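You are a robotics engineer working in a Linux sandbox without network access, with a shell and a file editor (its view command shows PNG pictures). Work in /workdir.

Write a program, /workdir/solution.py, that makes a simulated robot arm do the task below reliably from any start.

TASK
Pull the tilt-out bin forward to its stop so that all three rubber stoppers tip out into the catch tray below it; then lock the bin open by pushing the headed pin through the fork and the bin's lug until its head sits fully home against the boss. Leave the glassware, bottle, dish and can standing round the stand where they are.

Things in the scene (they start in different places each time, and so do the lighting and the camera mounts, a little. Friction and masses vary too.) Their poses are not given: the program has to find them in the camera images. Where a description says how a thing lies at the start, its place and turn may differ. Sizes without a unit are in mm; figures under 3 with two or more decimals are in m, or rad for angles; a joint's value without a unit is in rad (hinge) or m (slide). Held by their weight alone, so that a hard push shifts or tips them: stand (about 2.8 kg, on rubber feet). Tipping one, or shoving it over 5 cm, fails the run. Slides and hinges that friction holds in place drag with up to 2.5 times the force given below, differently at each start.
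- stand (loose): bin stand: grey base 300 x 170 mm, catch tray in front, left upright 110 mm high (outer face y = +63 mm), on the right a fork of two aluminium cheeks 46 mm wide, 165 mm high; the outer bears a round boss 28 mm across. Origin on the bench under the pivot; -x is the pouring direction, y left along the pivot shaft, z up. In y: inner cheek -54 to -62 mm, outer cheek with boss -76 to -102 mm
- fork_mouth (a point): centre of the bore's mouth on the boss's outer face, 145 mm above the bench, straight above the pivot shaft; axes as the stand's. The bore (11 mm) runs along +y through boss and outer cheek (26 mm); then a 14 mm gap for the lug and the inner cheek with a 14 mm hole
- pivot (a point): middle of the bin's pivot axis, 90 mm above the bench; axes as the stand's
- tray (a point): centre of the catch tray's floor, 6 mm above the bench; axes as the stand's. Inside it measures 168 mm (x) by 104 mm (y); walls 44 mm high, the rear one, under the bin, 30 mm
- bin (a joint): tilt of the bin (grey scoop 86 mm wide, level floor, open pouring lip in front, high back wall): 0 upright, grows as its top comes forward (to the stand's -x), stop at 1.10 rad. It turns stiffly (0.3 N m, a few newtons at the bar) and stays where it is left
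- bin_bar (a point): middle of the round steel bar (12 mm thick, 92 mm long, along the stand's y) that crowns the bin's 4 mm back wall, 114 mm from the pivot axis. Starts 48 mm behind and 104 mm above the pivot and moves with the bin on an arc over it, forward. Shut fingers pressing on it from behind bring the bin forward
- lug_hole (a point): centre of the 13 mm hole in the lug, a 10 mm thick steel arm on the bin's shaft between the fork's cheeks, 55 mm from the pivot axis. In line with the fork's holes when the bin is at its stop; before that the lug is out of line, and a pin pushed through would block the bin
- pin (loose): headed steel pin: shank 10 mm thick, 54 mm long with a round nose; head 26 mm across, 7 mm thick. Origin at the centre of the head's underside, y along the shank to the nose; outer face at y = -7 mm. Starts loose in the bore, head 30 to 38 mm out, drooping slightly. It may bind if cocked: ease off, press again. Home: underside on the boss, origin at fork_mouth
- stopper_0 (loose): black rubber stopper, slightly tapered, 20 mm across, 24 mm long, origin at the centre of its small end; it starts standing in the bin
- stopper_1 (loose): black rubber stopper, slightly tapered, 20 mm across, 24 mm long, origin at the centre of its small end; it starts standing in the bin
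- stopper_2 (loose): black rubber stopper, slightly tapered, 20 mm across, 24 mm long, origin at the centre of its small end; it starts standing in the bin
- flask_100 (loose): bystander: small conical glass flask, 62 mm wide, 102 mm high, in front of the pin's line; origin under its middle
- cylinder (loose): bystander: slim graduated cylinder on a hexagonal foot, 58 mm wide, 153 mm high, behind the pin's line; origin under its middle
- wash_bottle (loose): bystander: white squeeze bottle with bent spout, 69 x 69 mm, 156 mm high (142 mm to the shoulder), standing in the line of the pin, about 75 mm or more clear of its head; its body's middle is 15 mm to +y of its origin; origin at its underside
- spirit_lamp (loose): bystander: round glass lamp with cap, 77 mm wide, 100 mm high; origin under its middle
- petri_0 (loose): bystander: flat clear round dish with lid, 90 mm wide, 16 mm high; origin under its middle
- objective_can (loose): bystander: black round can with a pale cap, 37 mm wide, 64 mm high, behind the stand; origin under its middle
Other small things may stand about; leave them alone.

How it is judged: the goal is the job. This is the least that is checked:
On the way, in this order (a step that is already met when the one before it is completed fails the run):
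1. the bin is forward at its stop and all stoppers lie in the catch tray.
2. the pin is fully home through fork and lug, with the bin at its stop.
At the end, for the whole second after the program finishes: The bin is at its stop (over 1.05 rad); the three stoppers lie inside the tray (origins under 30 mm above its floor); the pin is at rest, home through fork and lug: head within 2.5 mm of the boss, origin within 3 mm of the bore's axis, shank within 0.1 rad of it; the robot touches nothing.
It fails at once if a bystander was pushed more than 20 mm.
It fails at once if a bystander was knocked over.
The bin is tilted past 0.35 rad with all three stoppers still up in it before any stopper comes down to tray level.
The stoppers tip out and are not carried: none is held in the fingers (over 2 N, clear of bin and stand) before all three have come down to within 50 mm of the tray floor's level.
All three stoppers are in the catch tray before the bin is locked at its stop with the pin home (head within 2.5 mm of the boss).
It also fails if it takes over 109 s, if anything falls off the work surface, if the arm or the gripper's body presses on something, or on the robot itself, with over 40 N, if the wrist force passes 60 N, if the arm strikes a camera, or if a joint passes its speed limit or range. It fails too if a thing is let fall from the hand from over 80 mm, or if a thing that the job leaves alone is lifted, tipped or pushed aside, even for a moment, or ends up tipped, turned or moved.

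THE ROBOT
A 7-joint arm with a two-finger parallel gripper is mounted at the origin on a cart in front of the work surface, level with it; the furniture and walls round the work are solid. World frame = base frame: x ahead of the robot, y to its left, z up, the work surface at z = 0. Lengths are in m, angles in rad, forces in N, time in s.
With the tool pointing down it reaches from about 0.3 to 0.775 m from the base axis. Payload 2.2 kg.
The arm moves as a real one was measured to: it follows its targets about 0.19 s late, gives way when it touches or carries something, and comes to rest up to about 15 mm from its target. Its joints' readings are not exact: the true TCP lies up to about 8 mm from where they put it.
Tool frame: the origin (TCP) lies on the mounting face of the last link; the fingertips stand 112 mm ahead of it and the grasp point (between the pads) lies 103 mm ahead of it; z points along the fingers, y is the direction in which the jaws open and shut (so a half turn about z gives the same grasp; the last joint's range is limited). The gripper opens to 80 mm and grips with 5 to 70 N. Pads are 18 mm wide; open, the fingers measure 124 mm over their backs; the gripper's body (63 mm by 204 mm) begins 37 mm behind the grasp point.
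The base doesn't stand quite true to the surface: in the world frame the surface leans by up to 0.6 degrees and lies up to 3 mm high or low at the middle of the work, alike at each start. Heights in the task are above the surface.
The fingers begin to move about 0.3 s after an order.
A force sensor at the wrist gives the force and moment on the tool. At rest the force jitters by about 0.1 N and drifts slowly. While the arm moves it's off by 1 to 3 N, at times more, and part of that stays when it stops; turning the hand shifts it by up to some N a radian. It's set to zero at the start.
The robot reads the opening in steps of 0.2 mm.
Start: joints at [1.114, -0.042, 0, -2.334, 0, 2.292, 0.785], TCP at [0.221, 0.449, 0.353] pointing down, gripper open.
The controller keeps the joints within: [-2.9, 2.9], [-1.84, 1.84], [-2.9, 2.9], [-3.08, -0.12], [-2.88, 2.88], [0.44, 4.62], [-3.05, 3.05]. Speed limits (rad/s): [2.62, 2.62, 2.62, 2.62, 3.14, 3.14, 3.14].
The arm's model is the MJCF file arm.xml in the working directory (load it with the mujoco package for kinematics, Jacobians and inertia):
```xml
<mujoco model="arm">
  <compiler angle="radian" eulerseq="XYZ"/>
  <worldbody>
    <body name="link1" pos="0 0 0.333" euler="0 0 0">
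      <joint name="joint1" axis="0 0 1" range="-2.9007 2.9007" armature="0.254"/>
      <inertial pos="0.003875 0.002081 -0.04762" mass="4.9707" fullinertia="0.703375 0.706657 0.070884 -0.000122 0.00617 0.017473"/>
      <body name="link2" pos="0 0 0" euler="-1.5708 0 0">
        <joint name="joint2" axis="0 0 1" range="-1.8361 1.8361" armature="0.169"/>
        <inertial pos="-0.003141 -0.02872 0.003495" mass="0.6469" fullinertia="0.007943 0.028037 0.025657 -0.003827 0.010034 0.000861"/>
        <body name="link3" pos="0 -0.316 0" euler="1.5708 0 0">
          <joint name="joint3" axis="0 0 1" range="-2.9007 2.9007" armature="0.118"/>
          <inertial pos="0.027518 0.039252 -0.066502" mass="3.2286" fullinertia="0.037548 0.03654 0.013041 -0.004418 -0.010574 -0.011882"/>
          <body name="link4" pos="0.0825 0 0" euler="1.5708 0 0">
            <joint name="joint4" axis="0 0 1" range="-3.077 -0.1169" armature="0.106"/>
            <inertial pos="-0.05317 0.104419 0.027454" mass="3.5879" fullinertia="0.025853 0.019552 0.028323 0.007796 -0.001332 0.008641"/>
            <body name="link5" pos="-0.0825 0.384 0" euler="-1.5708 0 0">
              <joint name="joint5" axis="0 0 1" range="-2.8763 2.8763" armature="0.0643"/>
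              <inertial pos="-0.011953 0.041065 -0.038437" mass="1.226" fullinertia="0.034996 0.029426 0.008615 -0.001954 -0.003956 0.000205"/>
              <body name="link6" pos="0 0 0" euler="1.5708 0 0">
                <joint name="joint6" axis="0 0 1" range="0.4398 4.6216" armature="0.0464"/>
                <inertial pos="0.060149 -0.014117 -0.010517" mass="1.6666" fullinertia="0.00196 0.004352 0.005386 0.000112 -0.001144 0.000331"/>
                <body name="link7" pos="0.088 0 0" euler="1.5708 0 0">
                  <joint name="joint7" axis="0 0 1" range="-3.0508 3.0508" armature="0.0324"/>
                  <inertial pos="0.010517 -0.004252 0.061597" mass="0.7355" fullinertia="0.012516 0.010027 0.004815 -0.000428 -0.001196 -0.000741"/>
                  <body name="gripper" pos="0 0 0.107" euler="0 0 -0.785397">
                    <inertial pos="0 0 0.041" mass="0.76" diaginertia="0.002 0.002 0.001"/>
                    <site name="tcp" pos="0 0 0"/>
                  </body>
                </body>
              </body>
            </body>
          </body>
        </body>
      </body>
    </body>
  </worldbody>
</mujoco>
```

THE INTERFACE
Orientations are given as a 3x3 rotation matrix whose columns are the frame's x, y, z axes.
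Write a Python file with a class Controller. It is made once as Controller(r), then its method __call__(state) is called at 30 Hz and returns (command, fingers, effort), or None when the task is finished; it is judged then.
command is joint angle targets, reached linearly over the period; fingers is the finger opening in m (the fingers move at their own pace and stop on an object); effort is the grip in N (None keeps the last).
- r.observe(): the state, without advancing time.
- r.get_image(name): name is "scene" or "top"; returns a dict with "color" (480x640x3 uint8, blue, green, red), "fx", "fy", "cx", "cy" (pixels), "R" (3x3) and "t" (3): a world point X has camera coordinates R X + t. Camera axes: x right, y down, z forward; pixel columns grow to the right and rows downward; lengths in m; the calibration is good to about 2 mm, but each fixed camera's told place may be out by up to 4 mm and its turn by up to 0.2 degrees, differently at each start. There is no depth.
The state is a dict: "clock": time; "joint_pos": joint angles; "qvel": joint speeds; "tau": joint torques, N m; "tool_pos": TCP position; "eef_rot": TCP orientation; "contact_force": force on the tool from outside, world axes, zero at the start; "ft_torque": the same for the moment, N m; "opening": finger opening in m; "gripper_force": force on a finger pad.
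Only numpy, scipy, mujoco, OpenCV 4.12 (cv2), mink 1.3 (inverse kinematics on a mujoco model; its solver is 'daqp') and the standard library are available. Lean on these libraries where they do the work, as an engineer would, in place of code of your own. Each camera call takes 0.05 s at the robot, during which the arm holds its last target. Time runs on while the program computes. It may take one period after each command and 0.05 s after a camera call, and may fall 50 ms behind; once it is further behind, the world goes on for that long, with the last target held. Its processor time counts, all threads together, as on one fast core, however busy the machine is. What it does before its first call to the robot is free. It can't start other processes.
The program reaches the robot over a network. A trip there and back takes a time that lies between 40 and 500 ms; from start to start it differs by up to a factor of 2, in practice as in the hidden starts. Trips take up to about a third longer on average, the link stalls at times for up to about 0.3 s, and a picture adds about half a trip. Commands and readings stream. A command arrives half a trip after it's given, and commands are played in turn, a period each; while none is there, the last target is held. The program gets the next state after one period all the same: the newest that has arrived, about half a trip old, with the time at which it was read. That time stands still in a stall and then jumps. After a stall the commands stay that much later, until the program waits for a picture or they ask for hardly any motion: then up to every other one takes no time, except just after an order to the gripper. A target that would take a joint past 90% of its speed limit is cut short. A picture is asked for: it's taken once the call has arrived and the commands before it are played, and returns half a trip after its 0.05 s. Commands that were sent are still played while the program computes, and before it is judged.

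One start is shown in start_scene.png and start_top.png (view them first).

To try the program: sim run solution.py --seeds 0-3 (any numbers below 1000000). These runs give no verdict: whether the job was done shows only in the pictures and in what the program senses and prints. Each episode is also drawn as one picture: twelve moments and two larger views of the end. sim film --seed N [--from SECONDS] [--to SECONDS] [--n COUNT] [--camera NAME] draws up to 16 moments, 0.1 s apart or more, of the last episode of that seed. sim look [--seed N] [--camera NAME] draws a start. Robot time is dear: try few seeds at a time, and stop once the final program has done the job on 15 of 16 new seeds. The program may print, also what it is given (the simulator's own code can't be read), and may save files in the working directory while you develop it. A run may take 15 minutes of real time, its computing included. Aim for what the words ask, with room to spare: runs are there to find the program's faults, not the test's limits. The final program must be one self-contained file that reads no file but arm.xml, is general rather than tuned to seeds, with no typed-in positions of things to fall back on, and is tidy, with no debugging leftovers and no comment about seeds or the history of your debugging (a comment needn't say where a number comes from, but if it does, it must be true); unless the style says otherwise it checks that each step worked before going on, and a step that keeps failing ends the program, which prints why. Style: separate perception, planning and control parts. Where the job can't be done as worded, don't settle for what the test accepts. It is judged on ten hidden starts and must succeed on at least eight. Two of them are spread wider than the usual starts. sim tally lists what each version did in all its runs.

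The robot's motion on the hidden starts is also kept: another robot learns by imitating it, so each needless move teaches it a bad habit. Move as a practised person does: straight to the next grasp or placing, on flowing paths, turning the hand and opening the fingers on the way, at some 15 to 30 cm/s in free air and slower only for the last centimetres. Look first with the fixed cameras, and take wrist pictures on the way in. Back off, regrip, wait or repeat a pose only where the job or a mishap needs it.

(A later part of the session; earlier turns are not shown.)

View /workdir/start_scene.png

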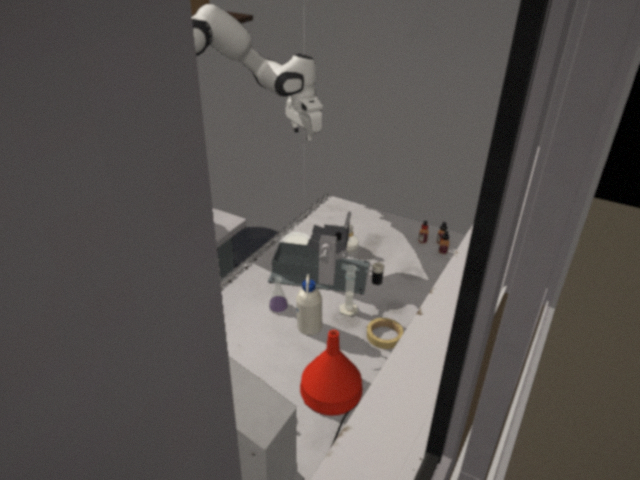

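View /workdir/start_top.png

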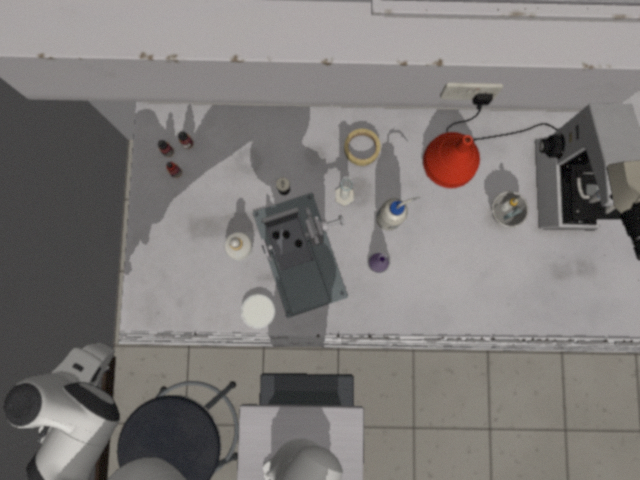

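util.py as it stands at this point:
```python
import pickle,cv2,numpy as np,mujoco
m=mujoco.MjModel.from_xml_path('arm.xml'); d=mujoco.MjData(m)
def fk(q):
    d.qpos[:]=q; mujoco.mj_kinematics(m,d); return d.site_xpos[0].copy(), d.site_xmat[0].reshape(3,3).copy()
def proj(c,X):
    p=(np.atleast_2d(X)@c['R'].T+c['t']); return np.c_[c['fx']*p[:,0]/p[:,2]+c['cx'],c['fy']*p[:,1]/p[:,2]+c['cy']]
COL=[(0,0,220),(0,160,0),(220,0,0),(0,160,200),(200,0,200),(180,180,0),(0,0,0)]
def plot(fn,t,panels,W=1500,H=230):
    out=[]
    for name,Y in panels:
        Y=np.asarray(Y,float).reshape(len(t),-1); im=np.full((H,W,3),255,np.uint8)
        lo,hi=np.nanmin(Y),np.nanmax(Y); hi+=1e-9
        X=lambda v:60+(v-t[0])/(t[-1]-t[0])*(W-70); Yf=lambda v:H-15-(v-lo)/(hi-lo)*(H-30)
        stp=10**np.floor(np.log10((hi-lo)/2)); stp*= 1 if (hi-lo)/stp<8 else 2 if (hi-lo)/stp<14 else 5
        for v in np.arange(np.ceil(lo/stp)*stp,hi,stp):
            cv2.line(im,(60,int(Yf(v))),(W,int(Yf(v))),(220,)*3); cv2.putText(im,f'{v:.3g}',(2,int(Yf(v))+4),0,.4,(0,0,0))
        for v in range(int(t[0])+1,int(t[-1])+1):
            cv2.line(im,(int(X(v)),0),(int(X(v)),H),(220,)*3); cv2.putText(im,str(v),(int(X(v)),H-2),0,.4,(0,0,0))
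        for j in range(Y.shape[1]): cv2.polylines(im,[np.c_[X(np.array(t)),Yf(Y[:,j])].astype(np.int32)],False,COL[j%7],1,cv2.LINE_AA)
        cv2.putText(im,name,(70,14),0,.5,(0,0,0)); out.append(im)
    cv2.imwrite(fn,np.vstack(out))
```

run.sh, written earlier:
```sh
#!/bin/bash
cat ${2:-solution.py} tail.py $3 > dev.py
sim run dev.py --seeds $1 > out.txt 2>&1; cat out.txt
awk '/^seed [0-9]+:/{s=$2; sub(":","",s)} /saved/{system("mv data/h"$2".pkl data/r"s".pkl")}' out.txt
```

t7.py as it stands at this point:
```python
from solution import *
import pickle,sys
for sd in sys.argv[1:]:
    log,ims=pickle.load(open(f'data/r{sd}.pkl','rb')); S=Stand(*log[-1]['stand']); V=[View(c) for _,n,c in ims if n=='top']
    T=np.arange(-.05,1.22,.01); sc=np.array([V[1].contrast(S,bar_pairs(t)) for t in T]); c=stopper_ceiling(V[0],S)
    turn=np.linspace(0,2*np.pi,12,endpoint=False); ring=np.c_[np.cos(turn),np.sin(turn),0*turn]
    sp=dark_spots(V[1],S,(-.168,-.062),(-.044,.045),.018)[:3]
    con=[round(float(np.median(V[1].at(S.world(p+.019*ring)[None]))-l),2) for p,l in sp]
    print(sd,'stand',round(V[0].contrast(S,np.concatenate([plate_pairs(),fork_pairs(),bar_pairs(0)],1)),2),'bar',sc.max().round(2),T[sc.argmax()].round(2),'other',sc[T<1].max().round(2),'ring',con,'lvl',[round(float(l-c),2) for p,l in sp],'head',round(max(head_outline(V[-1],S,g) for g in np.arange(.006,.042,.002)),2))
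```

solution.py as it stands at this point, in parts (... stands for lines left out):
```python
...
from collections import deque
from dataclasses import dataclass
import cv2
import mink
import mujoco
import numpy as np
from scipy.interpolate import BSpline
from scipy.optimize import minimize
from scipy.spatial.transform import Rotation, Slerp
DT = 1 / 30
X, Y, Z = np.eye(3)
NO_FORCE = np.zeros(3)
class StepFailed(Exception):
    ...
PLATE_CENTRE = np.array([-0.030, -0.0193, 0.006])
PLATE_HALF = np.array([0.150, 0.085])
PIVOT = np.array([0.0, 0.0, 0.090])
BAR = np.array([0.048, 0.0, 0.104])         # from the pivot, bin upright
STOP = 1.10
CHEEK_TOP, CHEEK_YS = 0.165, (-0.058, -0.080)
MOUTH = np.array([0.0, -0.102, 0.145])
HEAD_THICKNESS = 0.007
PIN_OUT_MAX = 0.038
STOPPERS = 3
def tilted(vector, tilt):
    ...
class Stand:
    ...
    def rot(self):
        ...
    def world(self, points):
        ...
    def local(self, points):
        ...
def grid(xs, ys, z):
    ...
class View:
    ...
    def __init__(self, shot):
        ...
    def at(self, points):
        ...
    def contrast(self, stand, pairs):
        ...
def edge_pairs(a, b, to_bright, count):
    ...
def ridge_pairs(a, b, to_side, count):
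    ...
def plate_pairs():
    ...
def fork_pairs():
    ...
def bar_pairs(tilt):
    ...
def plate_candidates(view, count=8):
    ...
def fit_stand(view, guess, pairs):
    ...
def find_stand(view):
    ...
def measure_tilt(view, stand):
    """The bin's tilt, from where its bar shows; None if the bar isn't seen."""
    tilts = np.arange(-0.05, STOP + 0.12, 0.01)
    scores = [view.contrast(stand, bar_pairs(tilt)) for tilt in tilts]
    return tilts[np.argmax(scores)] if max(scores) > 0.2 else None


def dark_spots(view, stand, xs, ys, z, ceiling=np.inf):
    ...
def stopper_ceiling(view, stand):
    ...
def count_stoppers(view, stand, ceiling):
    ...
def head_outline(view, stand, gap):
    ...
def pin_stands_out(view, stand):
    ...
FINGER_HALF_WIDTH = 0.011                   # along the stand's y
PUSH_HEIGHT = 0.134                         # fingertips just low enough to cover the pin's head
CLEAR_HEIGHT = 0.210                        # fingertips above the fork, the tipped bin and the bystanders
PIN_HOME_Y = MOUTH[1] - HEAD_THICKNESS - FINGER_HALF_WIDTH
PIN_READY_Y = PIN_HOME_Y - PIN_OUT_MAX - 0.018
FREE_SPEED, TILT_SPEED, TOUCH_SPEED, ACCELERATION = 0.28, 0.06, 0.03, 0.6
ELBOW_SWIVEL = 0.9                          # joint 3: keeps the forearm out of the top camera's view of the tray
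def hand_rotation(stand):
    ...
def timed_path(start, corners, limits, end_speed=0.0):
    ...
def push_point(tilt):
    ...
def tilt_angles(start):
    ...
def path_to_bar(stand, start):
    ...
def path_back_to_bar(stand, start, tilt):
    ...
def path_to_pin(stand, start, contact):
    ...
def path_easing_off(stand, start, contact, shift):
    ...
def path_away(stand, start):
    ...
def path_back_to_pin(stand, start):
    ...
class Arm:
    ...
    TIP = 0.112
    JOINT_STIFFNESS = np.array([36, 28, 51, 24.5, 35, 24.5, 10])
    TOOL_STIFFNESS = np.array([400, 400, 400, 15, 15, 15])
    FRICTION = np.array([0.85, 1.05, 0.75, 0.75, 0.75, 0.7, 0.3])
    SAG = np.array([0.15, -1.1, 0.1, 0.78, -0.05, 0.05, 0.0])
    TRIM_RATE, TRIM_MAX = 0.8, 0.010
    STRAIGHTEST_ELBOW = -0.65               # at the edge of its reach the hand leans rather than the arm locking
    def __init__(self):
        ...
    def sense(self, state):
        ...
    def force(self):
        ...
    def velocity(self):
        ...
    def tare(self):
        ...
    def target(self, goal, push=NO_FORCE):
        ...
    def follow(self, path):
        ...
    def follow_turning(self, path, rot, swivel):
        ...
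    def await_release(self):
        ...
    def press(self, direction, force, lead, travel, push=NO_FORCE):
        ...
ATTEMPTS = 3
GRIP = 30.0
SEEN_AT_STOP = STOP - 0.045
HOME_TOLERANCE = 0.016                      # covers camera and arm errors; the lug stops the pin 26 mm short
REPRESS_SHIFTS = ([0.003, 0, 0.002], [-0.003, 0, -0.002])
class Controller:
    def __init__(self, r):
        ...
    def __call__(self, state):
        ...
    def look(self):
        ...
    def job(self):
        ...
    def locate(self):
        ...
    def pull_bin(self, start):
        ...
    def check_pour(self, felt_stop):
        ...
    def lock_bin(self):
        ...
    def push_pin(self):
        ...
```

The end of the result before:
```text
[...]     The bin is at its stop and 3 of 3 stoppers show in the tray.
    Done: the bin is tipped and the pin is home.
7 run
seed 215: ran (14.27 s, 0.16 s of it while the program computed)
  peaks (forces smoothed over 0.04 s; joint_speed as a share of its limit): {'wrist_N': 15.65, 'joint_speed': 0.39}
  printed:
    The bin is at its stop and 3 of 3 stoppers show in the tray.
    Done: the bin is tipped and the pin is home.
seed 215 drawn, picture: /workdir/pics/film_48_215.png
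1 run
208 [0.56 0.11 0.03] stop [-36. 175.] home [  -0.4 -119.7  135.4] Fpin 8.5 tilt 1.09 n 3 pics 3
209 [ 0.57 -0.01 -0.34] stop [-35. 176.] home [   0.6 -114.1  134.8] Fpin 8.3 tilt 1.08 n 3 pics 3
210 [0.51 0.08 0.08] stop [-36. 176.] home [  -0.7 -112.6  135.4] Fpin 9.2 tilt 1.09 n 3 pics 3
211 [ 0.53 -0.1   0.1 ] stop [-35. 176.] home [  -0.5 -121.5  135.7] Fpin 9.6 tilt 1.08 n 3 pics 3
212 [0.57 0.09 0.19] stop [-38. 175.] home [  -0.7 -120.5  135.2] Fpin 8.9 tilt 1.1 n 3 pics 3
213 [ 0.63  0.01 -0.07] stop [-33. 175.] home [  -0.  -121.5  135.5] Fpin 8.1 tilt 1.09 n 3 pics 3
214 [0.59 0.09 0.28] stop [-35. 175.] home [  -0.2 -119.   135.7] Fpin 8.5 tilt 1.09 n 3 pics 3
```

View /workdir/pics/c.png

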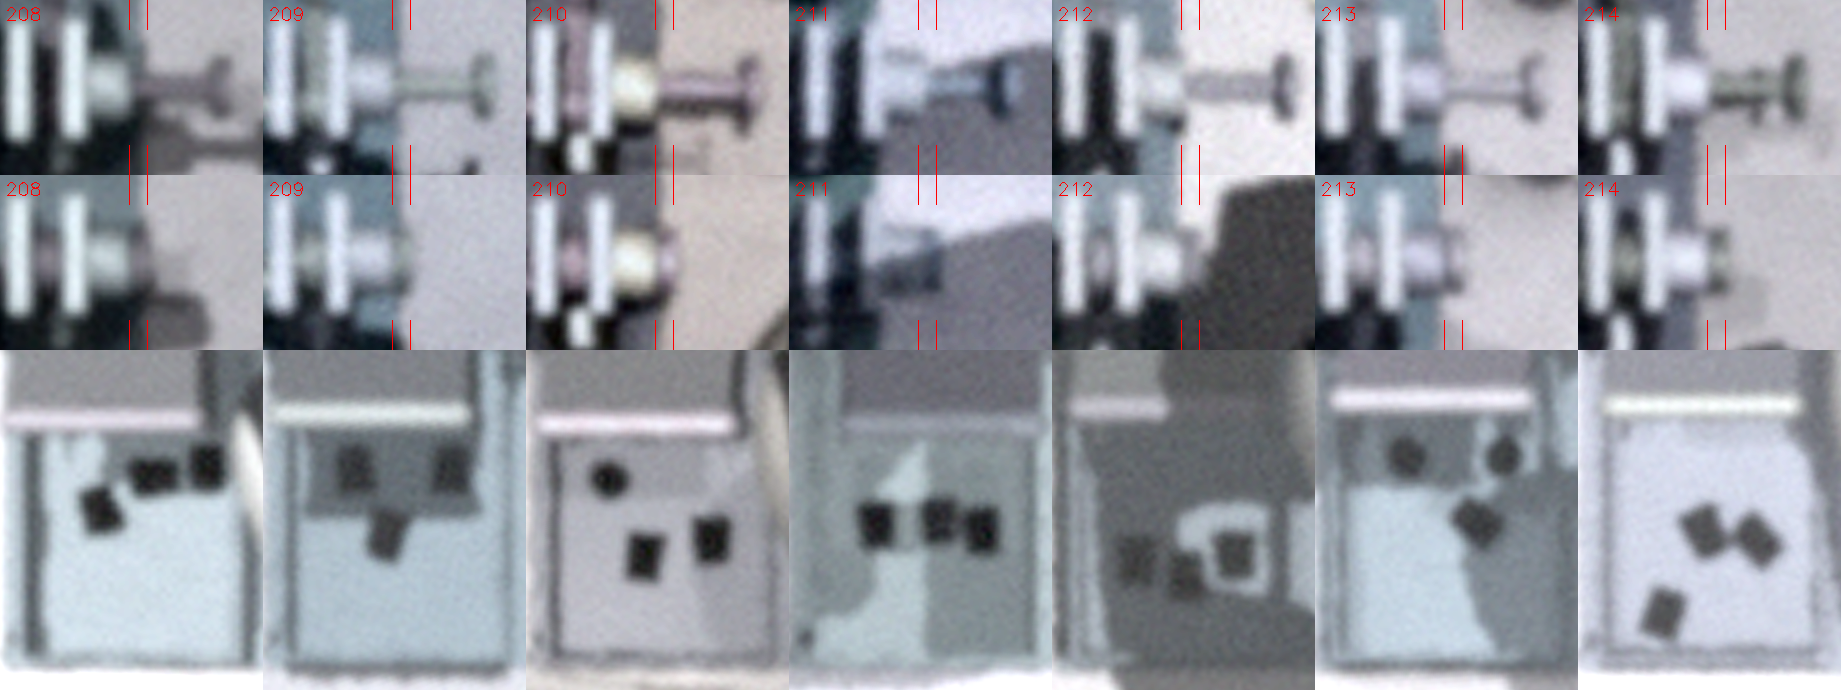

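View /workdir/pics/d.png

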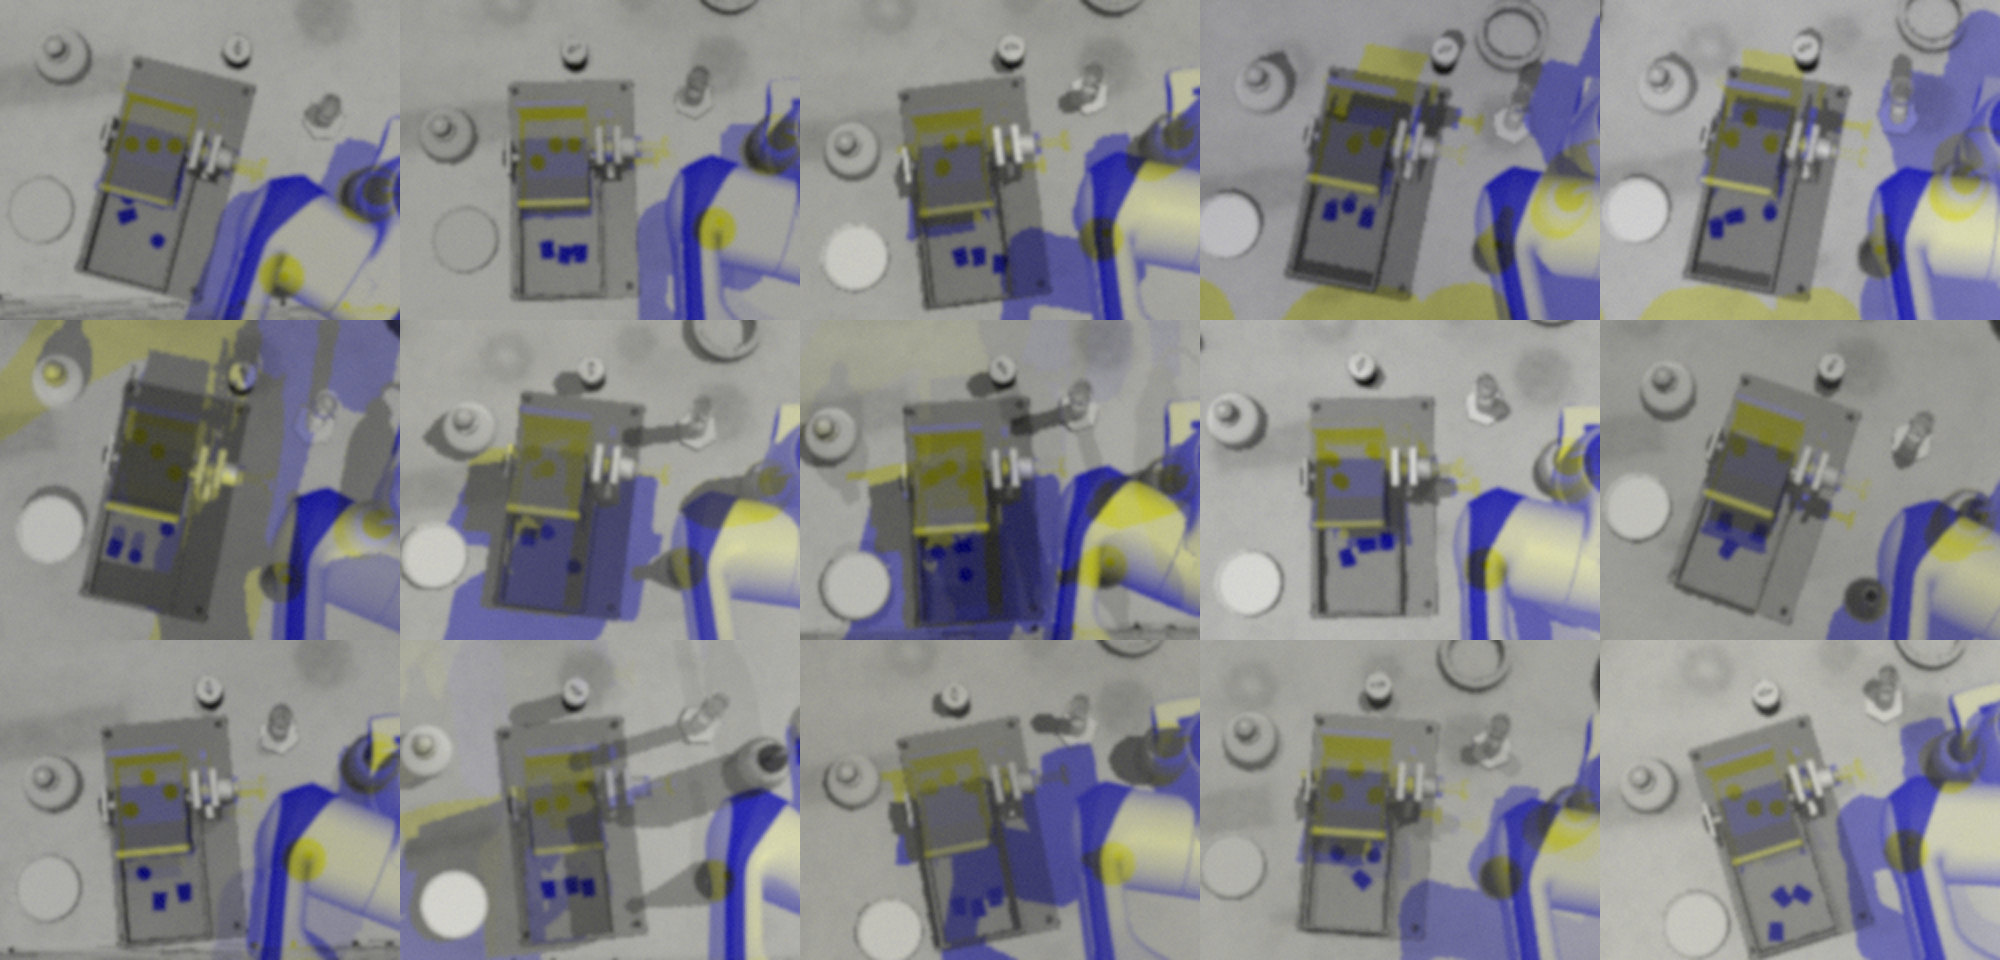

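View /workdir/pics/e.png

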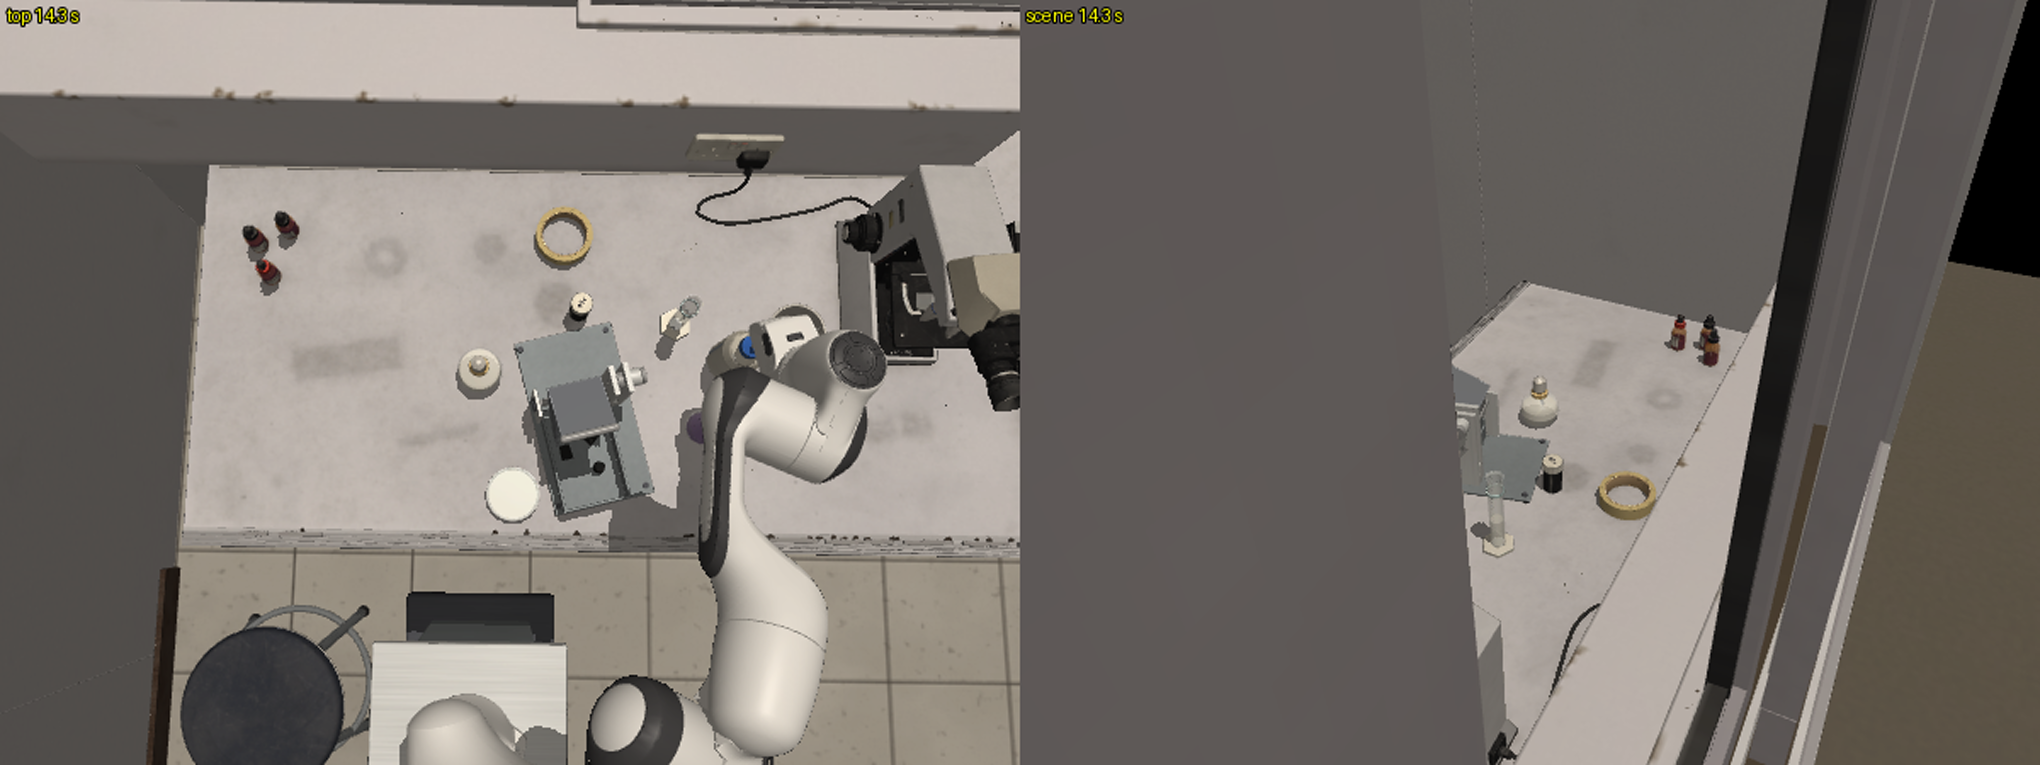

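```bash
cd /workdir; python t7.py {208..214}; for s in {200..214}; do f=$(sim look --seed $s --camera scene | sed 's/picture: //'); cp $f data/l$s.png; done
python - <<'E'
from util import *
from solution import Stand
o=[]
for sd in range(200,215):
    log,ims=pickle.load(open(f'data/r{sd}.pkl','rb')); S=Stand(*log[-1]['stand']); c=ims[-1][2]
    u,v=proj(c,S.world([0,-.2,.06]))[0].astype(int); a,b=[cv2.cvtColor(x[v-55:v+55,u-65:u+65],6) for x in (cv2.imread(f'data/l{sd}.png'),c['color'])]
    o.append(cv2.resize(np.dstack([a,b,b]),None,fx=3,fy=3,interpolation=cv2.INTER_CUBIC))
cv2.imwrite('pics/d.png',np.vstack([np.hstack(o[i:i+5]) for i in (0,5,10)]))
E
```

View /workdir/pics/d.png

```text
208 stand 0.49 bar 0.69 1.09 other 0.3 ring [1.35, 1.05, 1.37] lvl [-0.74, -0.64, -0.54] head 0.02
209 stand 0.41 bar 0.83 1.08 other 0.3 ring [0.6, 0.57, 0.93] lvl [-0.48, -0.46, -0.31] head 0.05
210 stand 0.5 bar 0.82 1.09 other 0.25 ring [1.35, 1.37, 1.19] lvl [-0.62, -0.51, -0.47] head 0.08
211 stand 0.4 bar 0.43 1.08 other 0.27 ring [1.18, 1.22, 0.92] lvl [-0.73, -0.67, -0.43] head 0.09
212 stand 0.47 bar 0.48 1.1 other 0.11 ring [0.4, 0.39, 0.54] lvl [-0.43, -0.42, -0.36] head 0.05
213 stand 0.45 bar 0.84 1.09 other 0.29 ring [0.72, 0.55, 0.55] lvl [-0.42, -0.38, -0.35] head 0.06
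214 stand 0.47 bar 0.66 1.09 other 0.23 ring [0.84, 0.81, 0.83] lvl [-0.31, -0.3, -0.3] head 0.14
```

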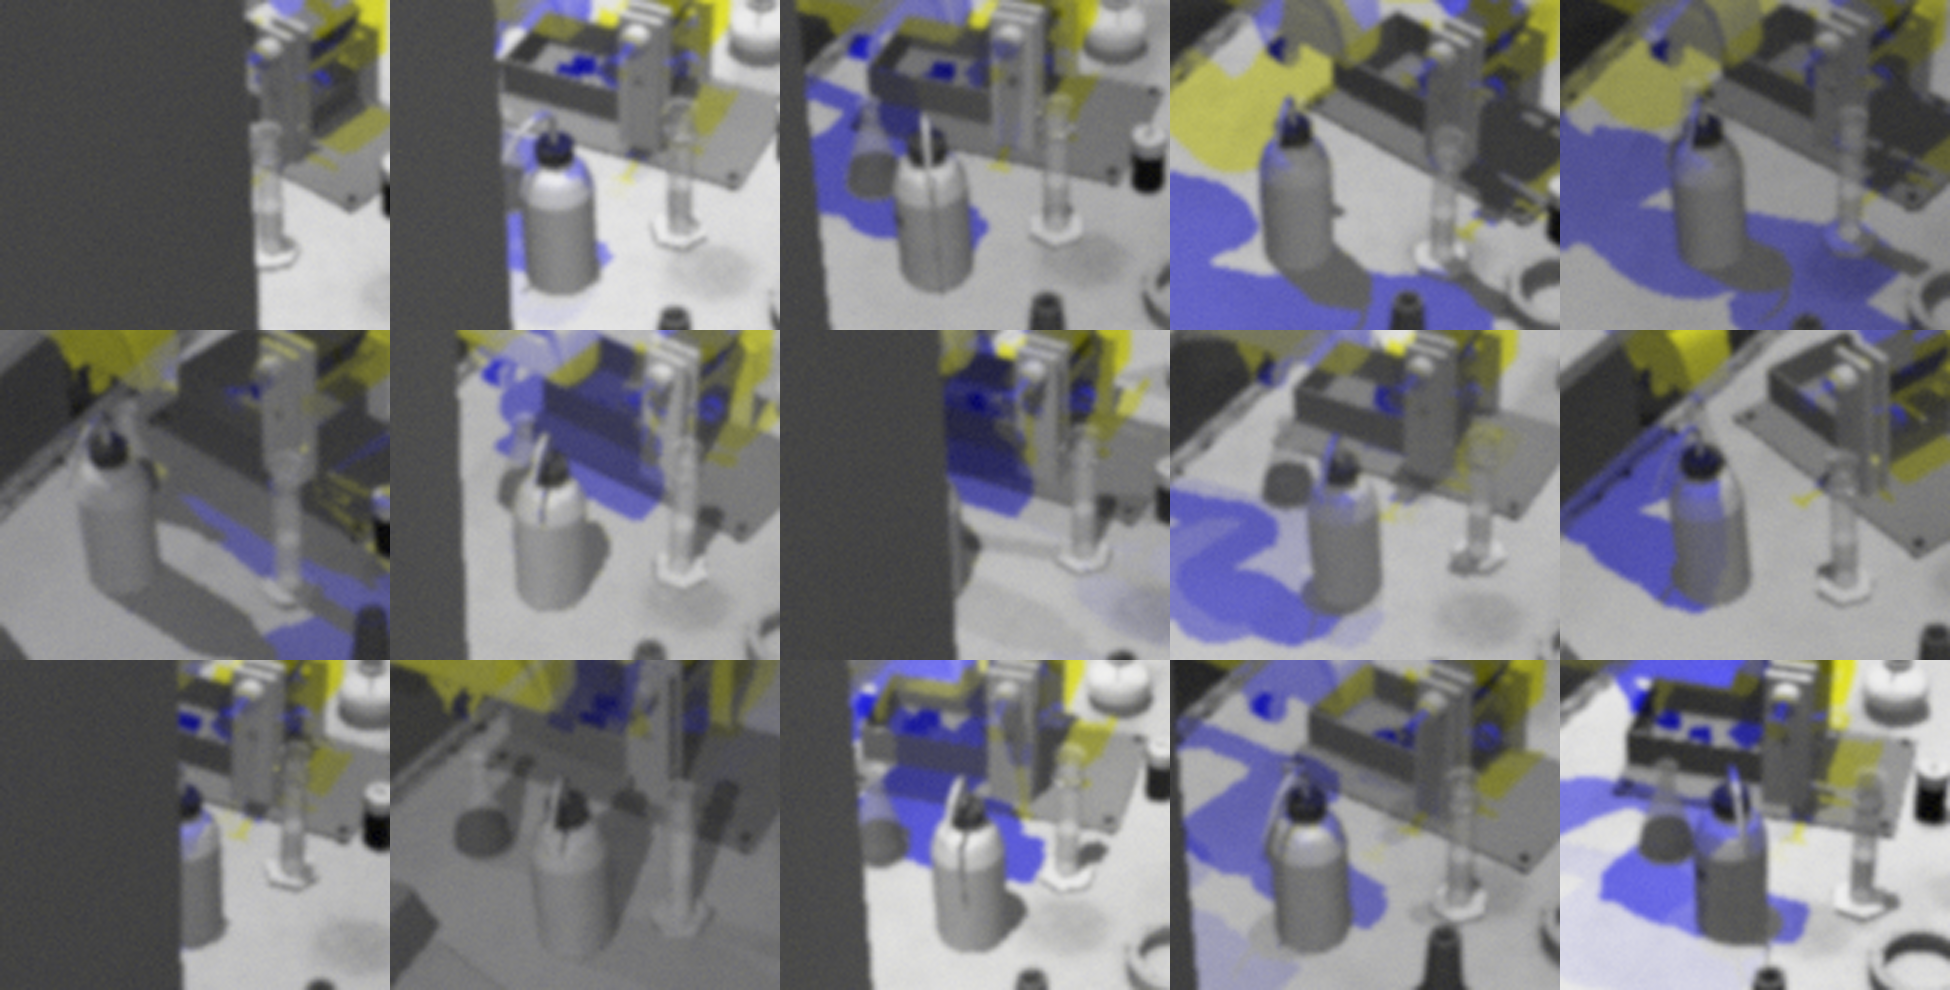

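```bash
cd /workdir; cp solution.py prev.py; sed -i 's/if max(scores) > 0.2 else None/if max(scores) > 0.38 else None/' solution.py; diff prev.py solution.py
python - <<'E'
import solution as a, prev as b, pickle
same=n=0
for sd in [*range(9),*range(100,108),*range(200,215)]:
    log,ims=pickle.load(open(f'data/r{sd}.pkl','rb')); S=a.Stand(*log[-1]['stand'])
    for _,nm,c in ims[1:]:
        if nm=='top': v=a.View(c); n+=1; same+= a.measure_tilt(v,S)==b.measure_tilt(v,S)
print(same,n)
E
sim run solution.py --seeds 216; python -c "
import cv2,glob
im=cv2.imread(glob.glob('pics/film_*_216.png')[0]); cv2.imwrite('pics/e.png',cv2.resize(im[675:],None,fx=1.7,fy=1.7,interpolation=cv2.INTER_CUBIC))"
mkdir -p dev; mv a?.py t?.py v1.py occ*.py util.py crop.py grab.py ident.py stage.py tail.py dev.py prev.py run.sh map.txt out.txt data dev/; rm -rf __pycache__; ls; grep -n -i -E "seed|debug|pickle" solution.py; sim tally | tail -20
```

View /workdir/pics/e.png

```text
168c168
<     return tilts[np.argmax(scores)] if max(scores) > 0.2 else None
---
>     return tilts[np.argmax(scores)] if max(scores) > 0.38 else None
68 68
seed 216: ran (14.19 s, 0.21 s of it while the program computed)
  peaks (forces smoothed over 0.04 s; joint_speed as a share of its limit): {'wrist_N': 14.11, 'joint_speed': 0.35}
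  printed:
    The bin is at its stop and 3 of 3 stoppers show in the tray.
    Done: the bin is tipped and the pin is home.
seed 216 drawn, picture: /workdir/pics/film_49_216.png
1 run
arm.xml
dev
pics
solution.py
start_scene.png
start_top.png
version 1, grab.py: 2 runs, on seeds 0-1; peak wrist force 0 N, highest fall 0 mm, largest shift of a thing to be left alone 0 mm
version 2, grab.py: 12 runs, on seeds 2-13; peak wrist force 0 N, highest fall 0 mm, largest shift of a thing to be left alone 1 mm
version 3, ident.py: 1 runs, on seeds 0; peak wrist force 1 N, highest fall 0 mm, largest shift of a thing to be left alone 0 mm
version 4, dev.py: 1 runs, on seeds 0; peak wrist force 12 N, highest fall 36 mm, largest shift of a thing to be left alone 0 mm
version 5, dev.py: 6 runs, on seeds 1-6; peak wrist force 15 N, highest fall 87 mm, largest shift of a thing to be left alone 1 mm
version 6, dev.py: 1 runs, on seeds 7; peak wrist force 17 N, highest fall 25 mm, largest shift of a thing to be left alone 0 mm
version 7, dev.py: 1 runs, on seeds 8; peak wrist force 18 N, highest fall 30 mm, largest shift of a thing to be left alone 0 mm
version 8, dev.py: 8 runs, on seeds 100-107; peak wrist force 15 N, highest fall 45 mm, largest shift of a thing to be left alone 1 mm
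version 9, dev.py: 15 runs, on seeds 200-214; peak wrist force 15 N, highest fall 80 mm, largest shift of a thing to be left alone 1 mm
version 10, solution.py: 1 runs, on seeds 215; peak wrist force 16 N, highest fall 37 mm, largest shift of a thing to be left alone 1 mm
version 11, solution.py as it stands: 1 runs, on seeds 216; peak wrist force 14 N, highest fall 49 mm, largest shift of a thing to be left alone 1 mm
```

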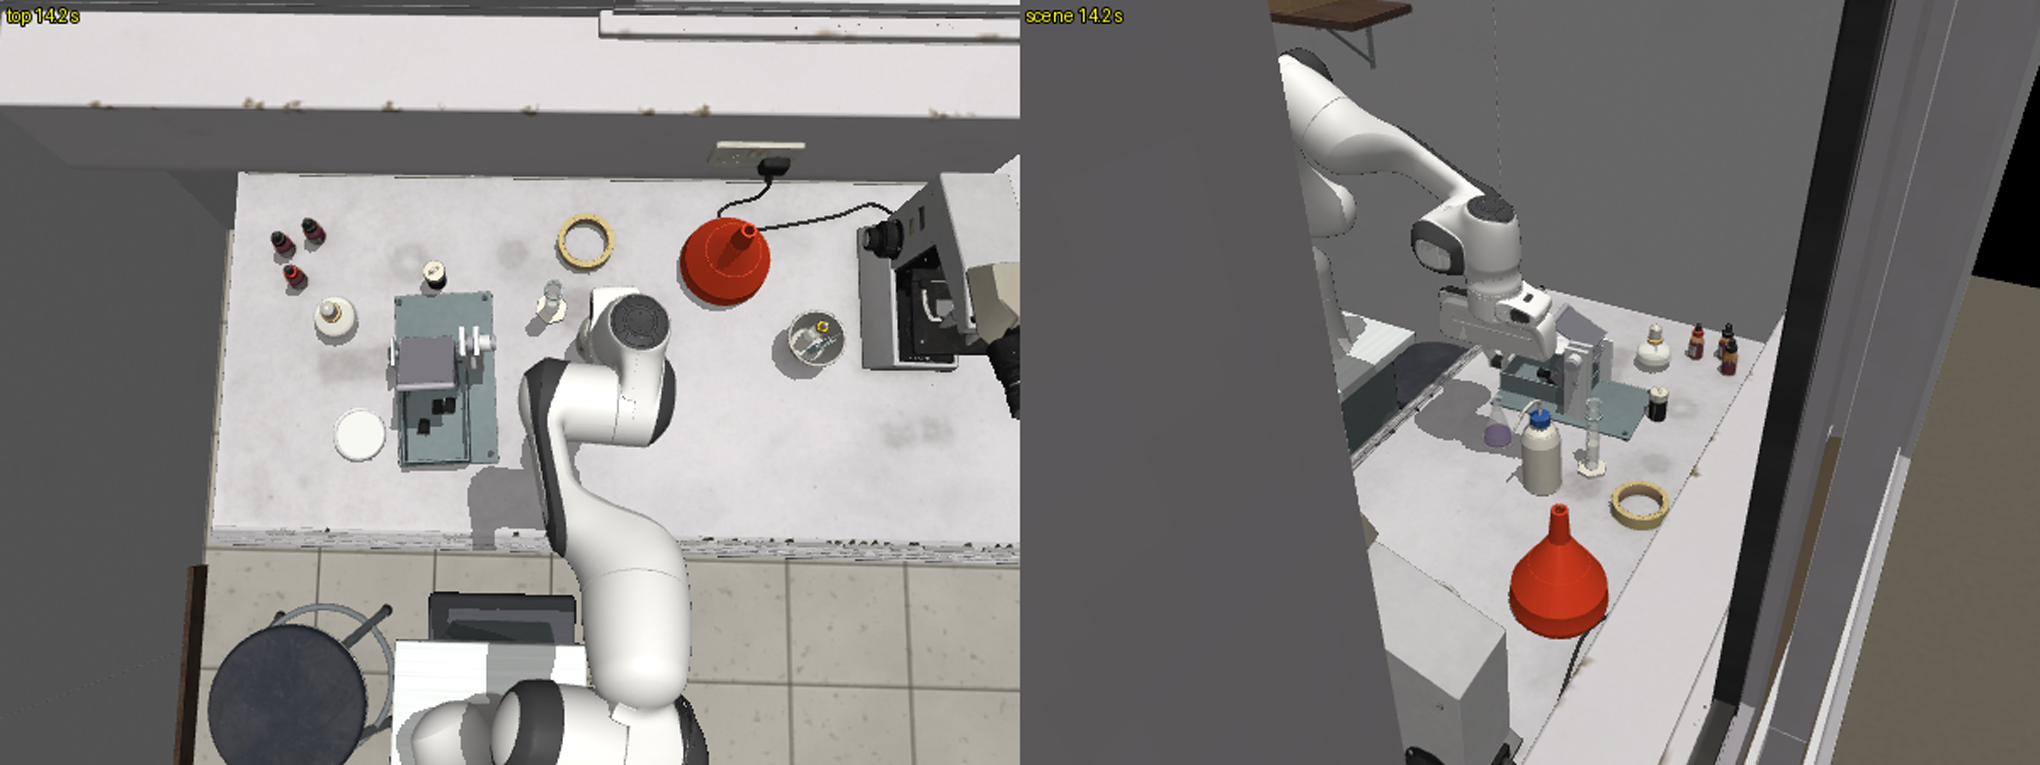

